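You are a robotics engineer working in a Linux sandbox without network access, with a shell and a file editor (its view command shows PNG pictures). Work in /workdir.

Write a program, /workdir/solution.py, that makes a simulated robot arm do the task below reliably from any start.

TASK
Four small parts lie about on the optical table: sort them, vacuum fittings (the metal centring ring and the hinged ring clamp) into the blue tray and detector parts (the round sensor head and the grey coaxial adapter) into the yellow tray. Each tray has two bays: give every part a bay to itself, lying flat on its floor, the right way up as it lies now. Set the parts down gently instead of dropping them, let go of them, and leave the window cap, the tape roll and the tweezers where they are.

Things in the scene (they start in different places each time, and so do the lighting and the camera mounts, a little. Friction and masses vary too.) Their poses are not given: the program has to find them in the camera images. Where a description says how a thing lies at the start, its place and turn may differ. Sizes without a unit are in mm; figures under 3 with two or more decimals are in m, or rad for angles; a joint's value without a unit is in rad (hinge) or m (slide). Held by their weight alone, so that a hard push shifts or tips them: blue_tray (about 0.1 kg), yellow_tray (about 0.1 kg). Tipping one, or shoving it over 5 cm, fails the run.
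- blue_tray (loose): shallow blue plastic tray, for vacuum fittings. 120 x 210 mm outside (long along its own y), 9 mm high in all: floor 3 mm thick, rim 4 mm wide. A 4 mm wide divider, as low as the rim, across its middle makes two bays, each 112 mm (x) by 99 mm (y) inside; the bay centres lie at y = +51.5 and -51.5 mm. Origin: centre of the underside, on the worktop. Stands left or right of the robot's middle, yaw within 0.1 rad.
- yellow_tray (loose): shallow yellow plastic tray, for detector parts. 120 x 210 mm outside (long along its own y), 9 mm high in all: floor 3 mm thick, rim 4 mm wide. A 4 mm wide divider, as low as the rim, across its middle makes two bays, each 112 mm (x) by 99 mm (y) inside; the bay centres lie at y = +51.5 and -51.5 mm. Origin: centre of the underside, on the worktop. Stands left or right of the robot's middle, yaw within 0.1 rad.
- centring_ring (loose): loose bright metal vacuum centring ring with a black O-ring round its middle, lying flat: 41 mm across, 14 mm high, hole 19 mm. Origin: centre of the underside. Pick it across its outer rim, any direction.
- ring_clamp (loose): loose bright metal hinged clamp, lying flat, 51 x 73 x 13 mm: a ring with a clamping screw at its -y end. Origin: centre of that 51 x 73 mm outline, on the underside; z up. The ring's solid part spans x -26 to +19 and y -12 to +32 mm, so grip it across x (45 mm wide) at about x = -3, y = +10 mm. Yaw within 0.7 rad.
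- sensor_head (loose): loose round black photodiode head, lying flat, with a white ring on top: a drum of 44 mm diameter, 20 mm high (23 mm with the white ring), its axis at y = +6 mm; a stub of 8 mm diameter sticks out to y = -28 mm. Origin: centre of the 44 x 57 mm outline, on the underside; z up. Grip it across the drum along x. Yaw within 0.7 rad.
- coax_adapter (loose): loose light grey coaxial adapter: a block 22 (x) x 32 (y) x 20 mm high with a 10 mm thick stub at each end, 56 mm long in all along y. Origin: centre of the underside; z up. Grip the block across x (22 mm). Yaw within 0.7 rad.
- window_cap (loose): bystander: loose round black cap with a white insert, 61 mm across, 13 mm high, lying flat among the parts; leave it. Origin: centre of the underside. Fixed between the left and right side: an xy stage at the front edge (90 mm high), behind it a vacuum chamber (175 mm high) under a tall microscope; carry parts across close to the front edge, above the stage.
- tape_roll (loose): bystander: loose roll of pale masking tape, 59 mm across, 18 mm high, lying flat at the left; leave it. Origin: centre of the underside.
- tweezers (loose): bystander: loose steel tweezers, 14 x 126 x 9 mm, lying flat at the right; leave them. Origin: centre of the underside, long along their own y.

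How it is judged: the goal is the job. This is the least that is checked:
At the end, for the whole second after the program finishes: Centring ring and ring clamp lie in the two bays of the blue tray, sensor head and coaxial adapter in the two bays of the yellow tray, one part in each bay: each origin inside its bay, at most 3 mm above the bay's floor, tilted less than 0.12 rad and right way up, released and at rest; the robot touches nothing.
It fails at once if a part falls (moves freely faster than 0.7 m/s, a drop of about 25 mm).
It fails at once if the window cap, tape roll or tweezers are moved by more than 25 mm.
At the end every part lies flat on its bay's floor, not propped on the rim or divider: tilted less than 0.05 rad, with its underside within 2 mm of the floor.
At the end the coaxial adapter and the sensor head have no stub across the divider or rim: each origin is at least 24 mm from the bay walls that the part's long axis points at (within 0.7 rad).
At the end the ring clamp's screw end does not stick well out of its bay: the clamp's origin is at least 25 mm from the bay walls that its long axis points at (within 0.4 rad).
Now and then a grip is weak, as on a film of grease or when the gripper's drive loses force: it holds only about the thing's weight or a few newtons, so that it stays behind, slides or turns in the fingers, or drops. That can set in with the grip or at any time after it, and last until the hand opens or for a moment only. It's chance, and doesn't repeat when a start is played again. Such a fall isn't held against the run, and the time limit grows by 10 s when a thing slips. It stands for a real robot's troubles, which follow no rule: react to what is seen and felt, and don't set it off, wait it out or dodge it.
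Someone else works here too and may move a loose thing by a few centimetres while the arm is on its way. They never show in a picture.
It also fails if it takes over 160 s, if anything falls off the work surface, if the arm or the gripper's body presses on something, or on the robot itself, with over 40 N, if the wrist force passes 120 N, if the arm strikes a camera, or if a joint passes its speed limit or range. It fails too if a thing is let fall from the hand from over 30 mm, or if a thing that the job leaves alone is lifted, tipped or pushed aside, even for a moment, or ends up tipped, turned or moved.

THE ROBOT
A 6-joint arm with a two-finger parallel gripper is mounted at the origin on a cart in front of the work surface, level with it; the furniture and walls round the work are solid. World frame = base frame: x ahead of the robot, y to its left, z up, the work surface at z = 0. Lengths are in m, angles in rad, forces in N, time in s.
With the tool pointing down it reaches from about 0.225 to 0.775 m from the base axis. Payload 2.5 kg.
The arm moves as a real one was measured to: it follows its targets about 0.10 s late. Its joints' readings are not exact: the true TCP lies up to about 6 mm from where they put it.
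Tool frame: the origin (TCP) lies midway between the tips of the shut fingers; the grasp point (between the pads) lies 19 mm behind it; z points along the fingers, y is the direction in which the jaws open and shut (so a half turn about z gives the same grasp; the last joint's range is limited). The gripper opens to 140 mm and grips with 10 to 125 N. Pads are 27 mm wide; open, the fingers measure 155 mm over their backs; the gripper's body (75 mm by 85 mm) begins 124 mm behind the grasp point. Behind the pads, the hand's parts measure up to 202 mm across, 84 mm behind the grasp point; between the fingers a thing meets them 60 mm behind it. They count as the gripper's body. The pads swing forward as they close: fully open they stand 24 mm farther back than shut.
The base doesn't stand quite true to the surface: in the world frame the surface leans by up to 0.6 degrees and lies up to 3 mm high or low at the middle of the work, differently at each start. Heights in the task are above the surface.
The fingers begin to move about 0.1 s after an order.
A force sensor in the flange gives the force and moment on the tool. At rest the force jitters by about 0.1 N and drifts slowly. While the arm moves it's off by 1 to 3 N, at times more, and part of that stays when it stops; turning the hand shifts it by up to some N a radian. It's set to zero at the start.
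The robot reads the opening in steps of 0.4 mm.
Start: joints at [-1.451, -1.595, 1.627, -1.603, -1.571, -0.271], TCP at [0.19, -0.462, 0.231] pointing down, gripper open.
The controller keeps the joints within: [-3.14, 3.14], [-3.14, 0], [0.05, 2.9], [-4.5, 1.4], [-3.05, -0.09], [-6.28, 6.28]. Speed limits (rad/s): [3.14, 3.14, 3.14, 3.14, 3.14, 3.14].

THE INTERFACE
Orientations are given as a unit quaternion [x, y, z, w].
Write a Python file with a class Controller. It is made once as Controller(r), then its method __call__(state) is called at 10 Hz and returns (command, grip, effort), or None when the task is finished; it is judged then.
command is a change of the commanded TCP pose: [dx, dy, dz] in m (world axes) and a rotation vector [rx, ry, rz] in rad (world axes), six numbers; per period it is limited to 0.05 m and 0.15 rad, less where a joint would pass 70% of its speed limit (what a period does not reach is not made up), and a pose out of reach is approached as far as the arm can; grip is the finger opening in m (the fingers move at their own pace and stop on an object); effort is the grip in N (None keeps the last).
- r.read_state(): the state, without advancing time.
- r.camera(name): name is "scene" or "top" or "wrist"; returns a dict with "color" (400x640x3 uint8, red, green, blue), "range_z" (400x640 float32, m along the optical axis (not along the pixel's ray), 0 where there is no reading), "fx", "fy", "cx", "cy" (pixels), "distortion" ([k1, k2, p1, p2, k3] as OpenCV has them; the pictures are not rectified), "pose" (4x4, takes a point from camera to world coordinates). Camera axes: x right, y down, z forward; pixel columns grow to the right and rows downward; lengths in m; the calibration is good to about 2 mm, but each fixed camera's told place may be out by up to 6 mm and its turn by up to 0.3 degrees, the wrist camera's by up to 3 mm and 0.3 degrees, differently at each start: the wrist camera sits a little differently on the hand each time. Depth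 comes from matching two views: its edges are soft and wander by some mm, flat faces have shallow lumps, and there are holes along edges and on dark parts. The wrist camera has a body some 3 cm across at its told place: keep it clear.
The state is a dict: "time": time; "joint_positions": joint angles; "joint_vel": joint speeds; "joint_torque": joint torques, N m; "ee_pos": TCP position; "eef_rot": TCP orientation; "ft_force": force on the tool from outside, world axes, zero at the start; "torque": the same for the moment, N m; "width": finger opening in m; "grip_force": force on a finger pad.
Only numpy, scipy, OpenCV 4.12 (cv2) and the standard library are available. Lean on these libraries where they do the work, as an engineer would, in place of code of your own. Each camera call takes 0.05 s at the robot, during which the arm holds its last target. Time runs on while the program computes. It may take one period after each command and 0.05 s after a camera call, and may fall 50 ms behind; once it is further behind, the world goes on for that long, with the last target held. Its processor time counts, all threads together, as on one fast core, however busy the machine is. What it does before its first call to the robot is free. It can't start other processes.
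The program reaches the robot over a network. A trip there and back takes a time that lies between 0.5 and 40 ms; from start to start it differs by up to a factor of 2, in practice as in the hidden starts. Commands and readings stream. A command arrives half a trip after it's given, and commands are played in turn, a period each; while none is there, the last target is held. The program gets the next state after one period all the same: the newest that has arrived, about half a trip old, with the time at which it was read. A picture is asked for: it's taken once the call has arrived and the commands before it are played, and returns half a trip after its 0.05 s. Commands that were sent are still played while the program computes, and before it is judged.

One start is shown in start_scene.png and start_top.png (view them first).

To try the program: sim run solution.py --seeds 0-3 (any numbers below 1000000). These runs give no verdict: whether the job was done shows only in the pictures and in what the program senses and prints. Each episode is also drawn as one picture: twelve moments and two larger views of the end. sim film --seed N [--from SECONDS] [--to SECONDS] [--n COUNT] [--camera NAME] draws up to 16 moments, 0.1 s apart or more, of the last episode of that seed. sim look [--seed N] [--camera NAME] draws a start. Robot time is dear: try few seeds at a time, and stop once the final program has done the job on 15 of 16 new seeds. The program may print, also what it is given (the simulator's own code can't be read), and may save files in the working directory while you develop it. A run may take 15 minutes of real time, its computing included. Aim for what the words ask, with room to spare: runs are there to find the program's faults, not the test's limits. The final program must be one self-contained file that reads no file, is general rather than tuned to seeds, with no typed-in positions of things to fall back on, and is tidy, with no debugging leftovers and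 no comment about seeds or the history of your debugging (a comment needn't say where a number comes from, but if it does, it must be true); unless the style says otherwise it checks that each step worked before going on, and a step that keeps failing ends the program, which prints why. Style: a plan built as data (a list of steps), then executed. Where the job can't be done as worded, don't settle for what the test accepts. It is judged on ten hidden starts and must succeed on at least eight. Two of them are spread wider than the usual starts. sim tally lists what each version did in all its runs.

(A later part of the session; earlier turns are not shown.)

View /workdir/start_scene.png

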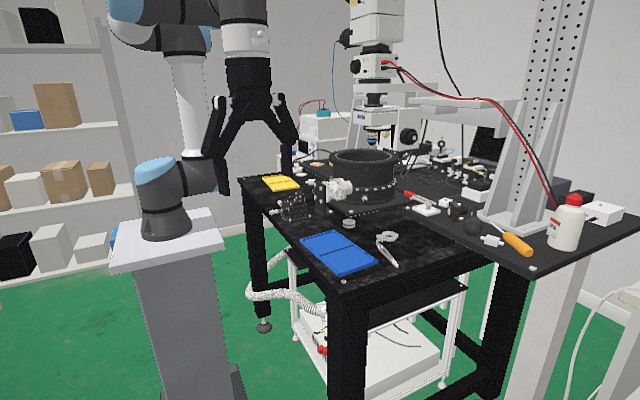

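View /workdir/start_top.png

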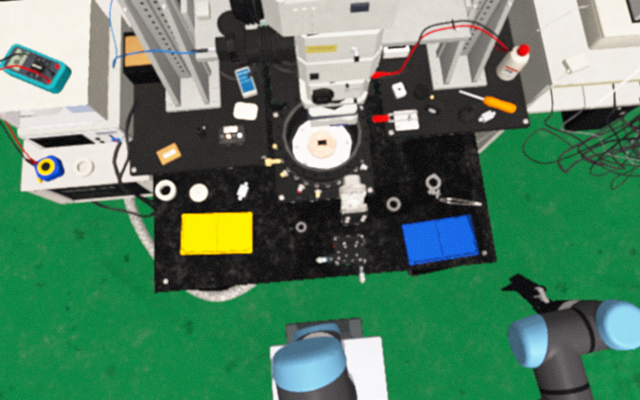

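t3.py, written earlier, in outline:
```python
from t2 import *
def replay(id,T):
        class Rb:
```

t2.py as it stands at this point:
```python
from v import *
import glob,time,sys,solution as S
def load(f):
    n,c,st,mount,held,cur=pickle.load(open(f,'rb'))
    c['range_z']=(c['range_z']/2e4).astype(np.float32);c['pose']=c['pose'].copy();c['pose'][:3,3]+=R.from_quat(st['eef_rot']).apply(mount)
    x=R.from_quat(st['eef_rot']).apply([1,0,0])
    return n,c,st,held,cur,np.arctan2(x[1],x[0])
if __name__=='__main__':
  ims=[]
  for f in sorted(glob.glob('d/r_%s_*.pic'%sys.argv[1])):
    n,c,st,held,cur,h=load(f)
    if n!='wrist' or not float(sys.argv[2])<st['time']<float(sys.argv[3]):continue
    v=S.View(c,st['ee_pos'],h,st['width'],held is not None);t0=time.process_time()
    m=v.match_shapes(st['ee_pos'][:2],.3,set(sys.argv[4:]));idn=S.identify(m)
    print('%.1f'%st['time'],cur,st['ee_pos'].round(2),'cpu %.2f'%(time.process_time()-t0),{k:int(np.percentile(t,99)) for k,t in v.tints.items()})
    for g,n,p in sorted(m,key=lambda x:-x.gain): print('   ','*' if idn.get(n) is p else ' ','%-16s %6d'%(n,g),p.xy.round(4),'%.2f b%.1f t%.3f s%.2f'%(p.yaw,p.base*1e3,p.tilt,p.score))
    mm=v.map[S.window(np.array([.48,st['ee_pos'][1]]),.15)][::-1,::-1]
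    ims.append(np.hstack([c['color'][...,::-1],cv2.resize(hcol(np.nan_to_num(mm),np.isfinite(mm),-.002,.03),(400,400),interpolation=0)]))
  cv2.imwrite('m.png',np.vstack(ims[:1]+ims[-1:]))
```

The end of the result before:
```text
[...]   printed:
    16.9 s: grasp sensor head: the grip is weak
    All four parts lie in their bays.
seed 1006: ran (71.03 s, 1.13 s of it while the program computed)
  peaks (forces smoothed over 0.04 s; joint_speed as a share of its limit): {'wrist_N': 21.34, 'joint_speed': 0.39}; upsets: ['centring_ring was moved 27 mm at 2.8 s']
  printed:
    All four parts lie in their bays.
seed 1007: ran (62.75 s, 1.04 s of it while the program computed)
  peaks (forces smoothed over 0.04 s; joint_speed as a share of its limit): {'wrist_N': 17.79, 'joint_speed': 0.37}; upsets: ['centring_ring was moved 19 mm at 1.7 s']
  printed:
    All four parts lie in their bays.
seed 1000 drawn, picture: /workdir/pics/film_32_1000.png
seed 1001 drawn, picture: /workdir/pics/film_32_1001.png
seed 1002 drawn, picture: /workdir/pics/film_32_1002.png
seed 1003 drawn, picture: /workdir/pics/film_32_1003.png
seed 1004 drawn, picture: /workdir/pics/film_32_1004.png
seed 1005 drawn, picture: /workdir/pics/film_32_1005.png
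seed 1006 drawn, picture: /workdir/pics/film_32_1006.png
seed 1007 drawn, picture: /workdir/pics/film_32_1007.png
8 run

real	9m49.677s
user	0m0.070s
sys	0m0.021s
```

```bash
cd /workdir; sim run solution.py --seeds 1008-1015; python3 -c "
import cv2,glob,numpy as np
for k in (0,1):
  t=[]
  for s in range(1000+8*k,1008+8*k):
    im=cv2.imread(glob.glob(f'pics/film_*_{s}.png')[0])[675:]
    a=cv2.resize(im[:,:600],(400,300),interpolation=cv2.INTER_AREA);b=cv2.resize(im[130:340,690:1140],(643,300),interpolation=cv2.INTER_CUBIC)
    x=np.hstack([a,b]);cv2.putText(x,str(s),(410,290),0,.8,(0,0,255),2);t.append(x)
  cv2.imwrite(f'end{k}.png',np.vstack([np.hstack(t[i:i+2]) for i in range(0,8,2)]))"
```

View /workdir/end0.png

View /workdir/end1.png

```text
seed 1008: ran (82.81 s, 1.17 s of it while the program computed)
  peaks (forces smoothed over 0.04 s; joint_speed as a share of its limit): {'wrist_N': 15.34, 'joint_speed': 0.38}; upsets: ['centring_ring was moved 19 mm at 1.4 s']
  printed:
    30.0 s: grasp centring ring: the grip is weak
    51.5 s: lift sensor head: the grip is weak
    51.7 s: let_go sensor head: it has dropped from the fingers
    All four parts lie in their bays.
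    The sensor head fell on the way; which side of it is up has not been checked.
seed 1009: ran (51.76 s, 1.02 s of it while the program computed)
  peaks (forces smoothed over 0.04 s; joint_speed as a share of its limit): {'wrist_N': 14.94, 'joint_speed': 0.32}; upsets: ['centring_ring was moved 32 mm at 4.9 s']
  printed:
    47.4 s: approach coaxial adapter: there is no room for the fingers
    48.9 s: approach coaxial adapter: there is no room for the fingers
    49.6 s: approach coaxial adapter: there is no room for the fingers
    50.3 s: approach coaxial adapter: there is no room for the fingers
    Giving up: 'approach coaxial adapter' failed 4 times, last because there is no room for the fingers.
seed 1010: ran (75.83 s, 1.08 s of it while the program computed)
  peaks (forces smoothed over 0.04 s; joint_speed as a share of its limit): {'wrist_N': 19.72, 'joint_speed': 0.4}
  printed:
    29.0 s: grasp ring clamp: the grip is weak
    All four parts lie in their bays.
seed 1011: ran (70.78 s, 1.02 s of it while the program computed)
  peaks (forces smoothed over 0.04 s; joint_speed as a share of its limit): {'wrist_N': 13.37, 'joint_speed': 0.41}; upsets: ['centring_ring was moved 32 mm at 4.8 s']
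  printed:
    All four parts lie in their bays.
seed 1012: ran (62.37 s, 0.82 s of it while the program computed)
  peaks (forces smoothed over 0.04 s; joint_speed as a share of its limit): {'wrist_N': 17.56, 'joint_speed': 0.45}
  printed:
    All four parts lie in their bays.
seed 1013: ran (59.39 s, 0.75 s of it while the program computed)
  peaks (forces smoothed over 0.04 s; joint_speed as a share of its limit): {'wrist_N': 15.31, 'joint_speed': 0.28}; upsets: ['centring_ring was moved 30 mm at 4.7 s']
  printed:
    49.0 s: approach coaxial adapter: there is no room for the fingers
    53.4 s: approach coaxial adapter: there is no room for the fingers
    55.6 s: approach coaxial adapter: there is no room for the fingers
    57.9 s: approach coaxial adapter: there is no room for the fingers
    Giving up: 'approach coaxial adapter' failed 4 times, last because there is no room for the fingers.
seed 1014: ran (68.96 s, 1.18 s of it while the program computed)
  peaks (forces smoothed over 0.04 s; joint_speed as a share of its limit): {'wrist_N': 13.09, 'joint_speed': 0.34}
  printed:
    All four parts lie in their bays.
seed 1015: ran (77.3 s, 1.53 s of it while the program computed)
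  peaks (forces smoothed over 0.04 s; joint_speed as a share of its limit): {'wrist_N': 11.24, 'joint_speed': 0.35}; upsets: ['centring_ring was moved 29 mm at 2.6 s']
  printed:
    27.3 s: grasp ring clamp: the grip is weak
    All four parts lie in their bays.
seed 1008 drawn, picture: /workdir/pics/film_40_1008.png
seed 1009 drawn, picture: /workdir/pics/film_40_1009.png
seed 1010 drawn, picture: /workdir/pics/film_40_1010.png
seed 1011 drawn, picture: /workdir/pics/film_40_1011.png
seed 1012 drawn, picture: /workdir/pics/film_40_1012.png
seed 1013 drawn, picture: /workdir/pics/film_40_1013.png
seed 1014 drawn, picture: /workdir/pics/film_40_1014.png
seed 1015 drawn, picture: /workdir/pics/film_40_1015.png
8 run
```

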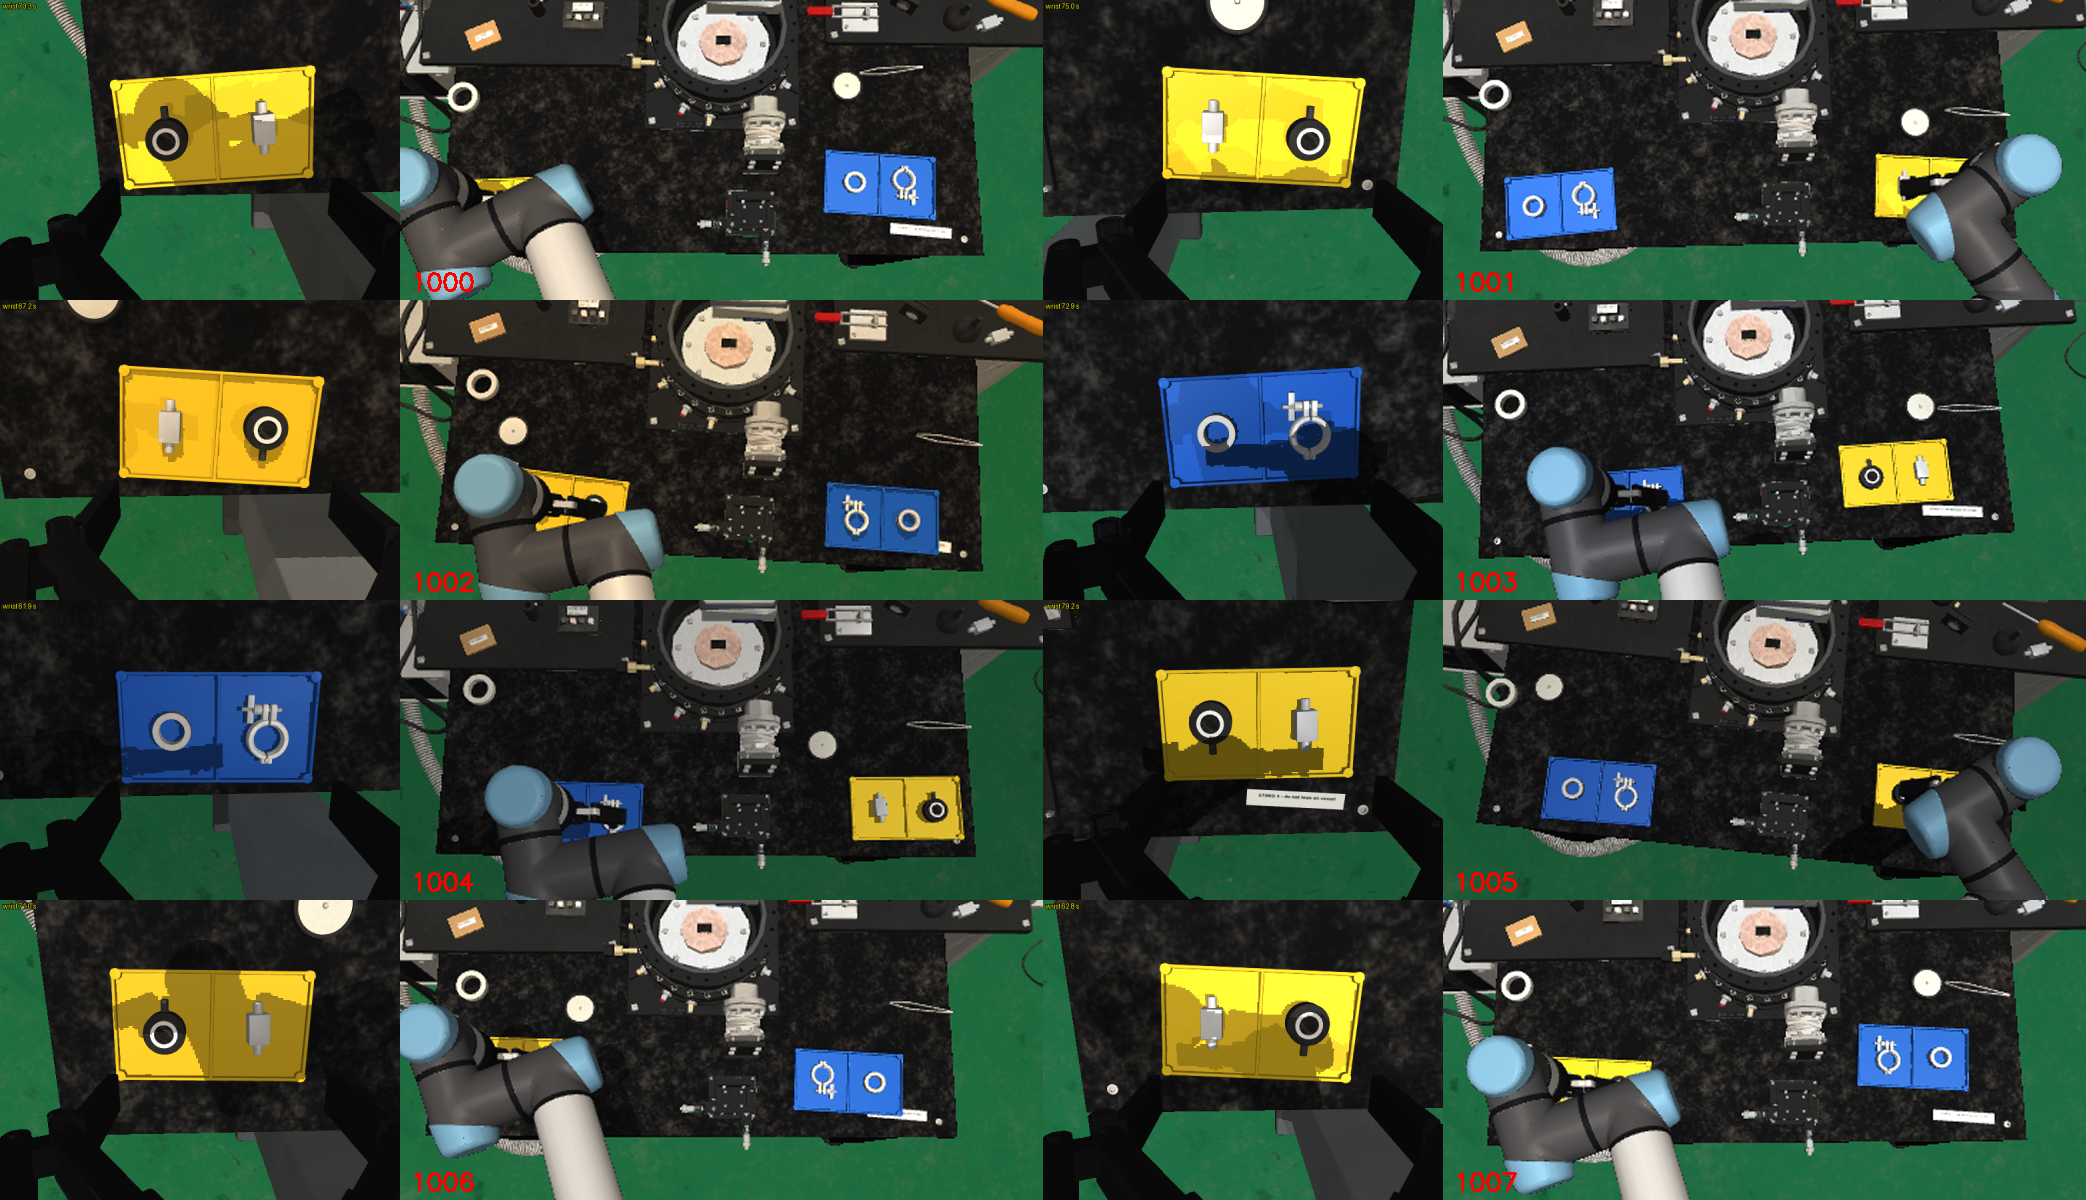

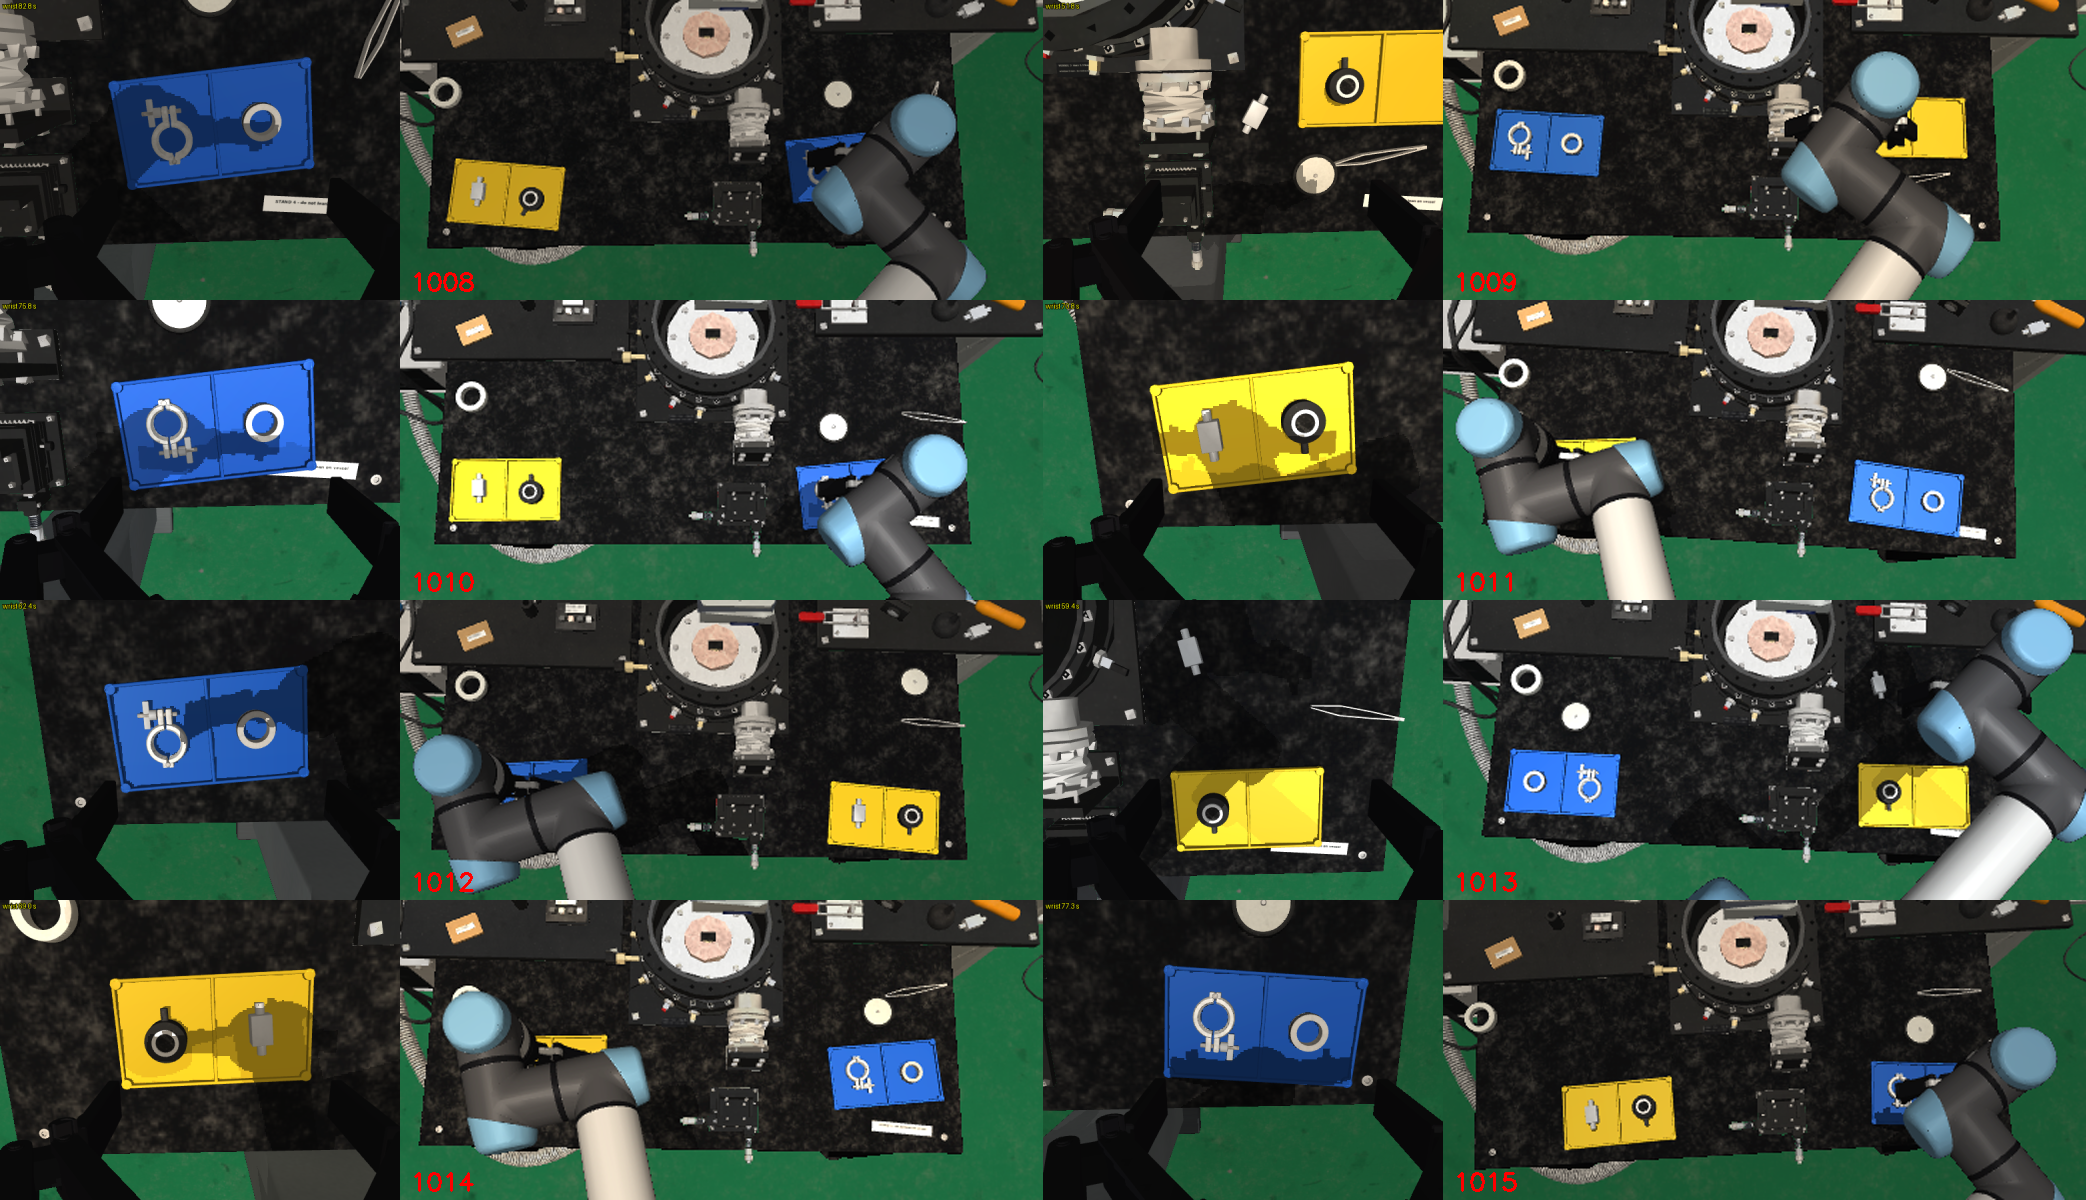

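```bash
cd /workdir; (cat solution.py devtail.py; echo "
def sorting_plan(a,b): return []
SETUP=SETUP[:2]") > dev2.py; sim run dev2.py --seeds 1003,1009,1013 | grep -E "^seed.*ran|coax|saved|yellow|blue"
cat > t5.py <<'E'
from t3 import *
rows=[]
for f in sorted(glob.glob('d/r_*.log')):
    id=f[4:-4]
    C,v,c=replay(id,99);ms=[]
    for q in sorted(glob.glob('d/r_%s_*.pic'%id))[2:]:
        n,c,st,held,cur,h=load(q);ms+=S.View(c,st['ee_pos'],h,st['width'],False).match_shapes(st['ee_pos'][:2],.3)
    C.poses=S.identify(ms);C.poses['blue']=C.poses['yellow']=S.Pose(np.zeros(2),0)
    part='coaxial adapter';p=C.poses[part];print(id,p)
    try:g=C.choose_grasp(part,0);print(g)
    except S.Blocked:g=S.Grasp(p.xy,p.yaw+np.pi/2,.029,0);print('blocked')
    ob=C.neighbours(part,0)
    for h in (g.heading,g.heading+np.pi):print([[round(1e3*S.lowest_height(ob,p.xy,h,[b],m)) if np.isfinite(S.lowest_height(ob,p.xy,h,[b],m)) else None for b in S.hand_blocks(.029)] for m in (0,.003,.024)])
    w=S.window(p.xy,.13);m=C.map[w];im=hcol(m,m!=0,0,.18)
    im=cv2.resize(im,None,fx=5,fy=5,interpolation=0)
    px=lambda q:tuple(int(a) for a in(((q-S.MAP_ORIGIN)/S.CELL-(w[0].start,w[1].start))*5)[::-1])
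    for q in C.fixtures:cv2.circle(im,px(q[:2]),2,(255,0,255) if q[2]>.22 else (255,255,255),-1)
    for x,y,a,b,z in S.hand_blocks(g.opening):
        cv2.polylines(im,[np.array([px(g.xy+S.turn(g.heading)@(x+i*a,y+j*b)) for i,j in((1,1),(1,-1),(-1,-1),(-1,1))])],True,(255,255,255))
    rows.append(cv2.resize(im[::-1,::-1],(650,650)))
cv2.imwrite('m.png',np.hstack(rows))
E
python3 t5.py
```

View /workdir/m.png

```text
seed 1003: ran (9.49 s, 0.43 s of it while the program computed)
       coaxial adapter(0.4742 0.0182) y2.23 b0.4 t0.042 s1.00
       yellow(0.4510 -0.3050) y0.04 b0.0 t0.000 s1.00
       blue(0.4150 0.2090) y0.06 b0.0 t0.000 s0.99
    saved 20280_2596
seed 1009: ran (9.5 s, 0.41 s of it while the program computed)
       coaxial adapter(0.5040 -0.1937) y1.09 b0.1 t0.042 s1.00
       yellow(0.5470 -0.3610) y0.02 b0.0 t0.000 s1.00
       blue(0.4990 0.3510) y-0.02 b0.0 t0.000 s1.00
    saved 20279_2597
seed 1013: ran (9.61 s, 0.46 s of it while the program computed)
       coaxial adapter(0.6522 -0.2491) y1.80 b-0.4 t0.034 s1.00
       yellow(0.4390 -0.3210) y0.04 b0.0 t0.000 s1.00
       blue(0.4310 0.3450) y0.00 b0.0 t0.000 s0.99
    saved 20279_2600
20279_2597 Pose(xy=array([ 0.50401087, -0.19366644]), yaw=np.float64(1.093318636505403), base=np.float64(0.00013242297668167096), tilt=np.float64(0.04220495369092811), score=np.float64(0.9984282584837736))
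blocked
[[None, None, 34, 8, -13, -163, -104], [None, None, 39, 9, -13, -145, -104], [116, 54, 47, 17, -11, -79, -103]]
[[None, None, 34, 8, -13, -183, -104], [None, None, 39, 9, -13, -178, -104], [116, 54, 47, 17, -11, -98, -103]]
20279_2600 Pose(xy=array([ 0.65221669, -0.24913008]), yaw=np.float64(1.803475686539496), base=np.float64(-0.00039929501344038073), tilt=np.float64(0.034132663635785605), score=np.float64(0.9983194200281076))
blocked
[[None, None, None, None, -118, None, -208], [None, -52, -60, -90, -118, None, -208], [10, -52, -25, 68, 365, -183, 275]]
[[None, None, None, None, -118, None, -208], [None, -52, -60, -90, -118, -185, -208], [10, -52, -25, 68, 365, -22, 275]]
20280_2596 Pose(xy=array([0.47424061, 0.01819751]), yaw=np.float64(2.2329765094146783), base=np.float64(0.00034310184627967563), tilt=np.float64(0.04207197854653447), score=np.float64(0.9991551788649284))
blocked
[[22, -40, -48, -78, -108, -107, -198], [22, -40, -48, -78, -108, -107, -198], [22, -40, -48, -78, -13, -107, -62]]
[[22, -40, -48, -78, -108, -183, -198], [22, -40, -48, -78, -108, -183, -198], [22, -40, -48, -78, -13, -178, -62]]
```

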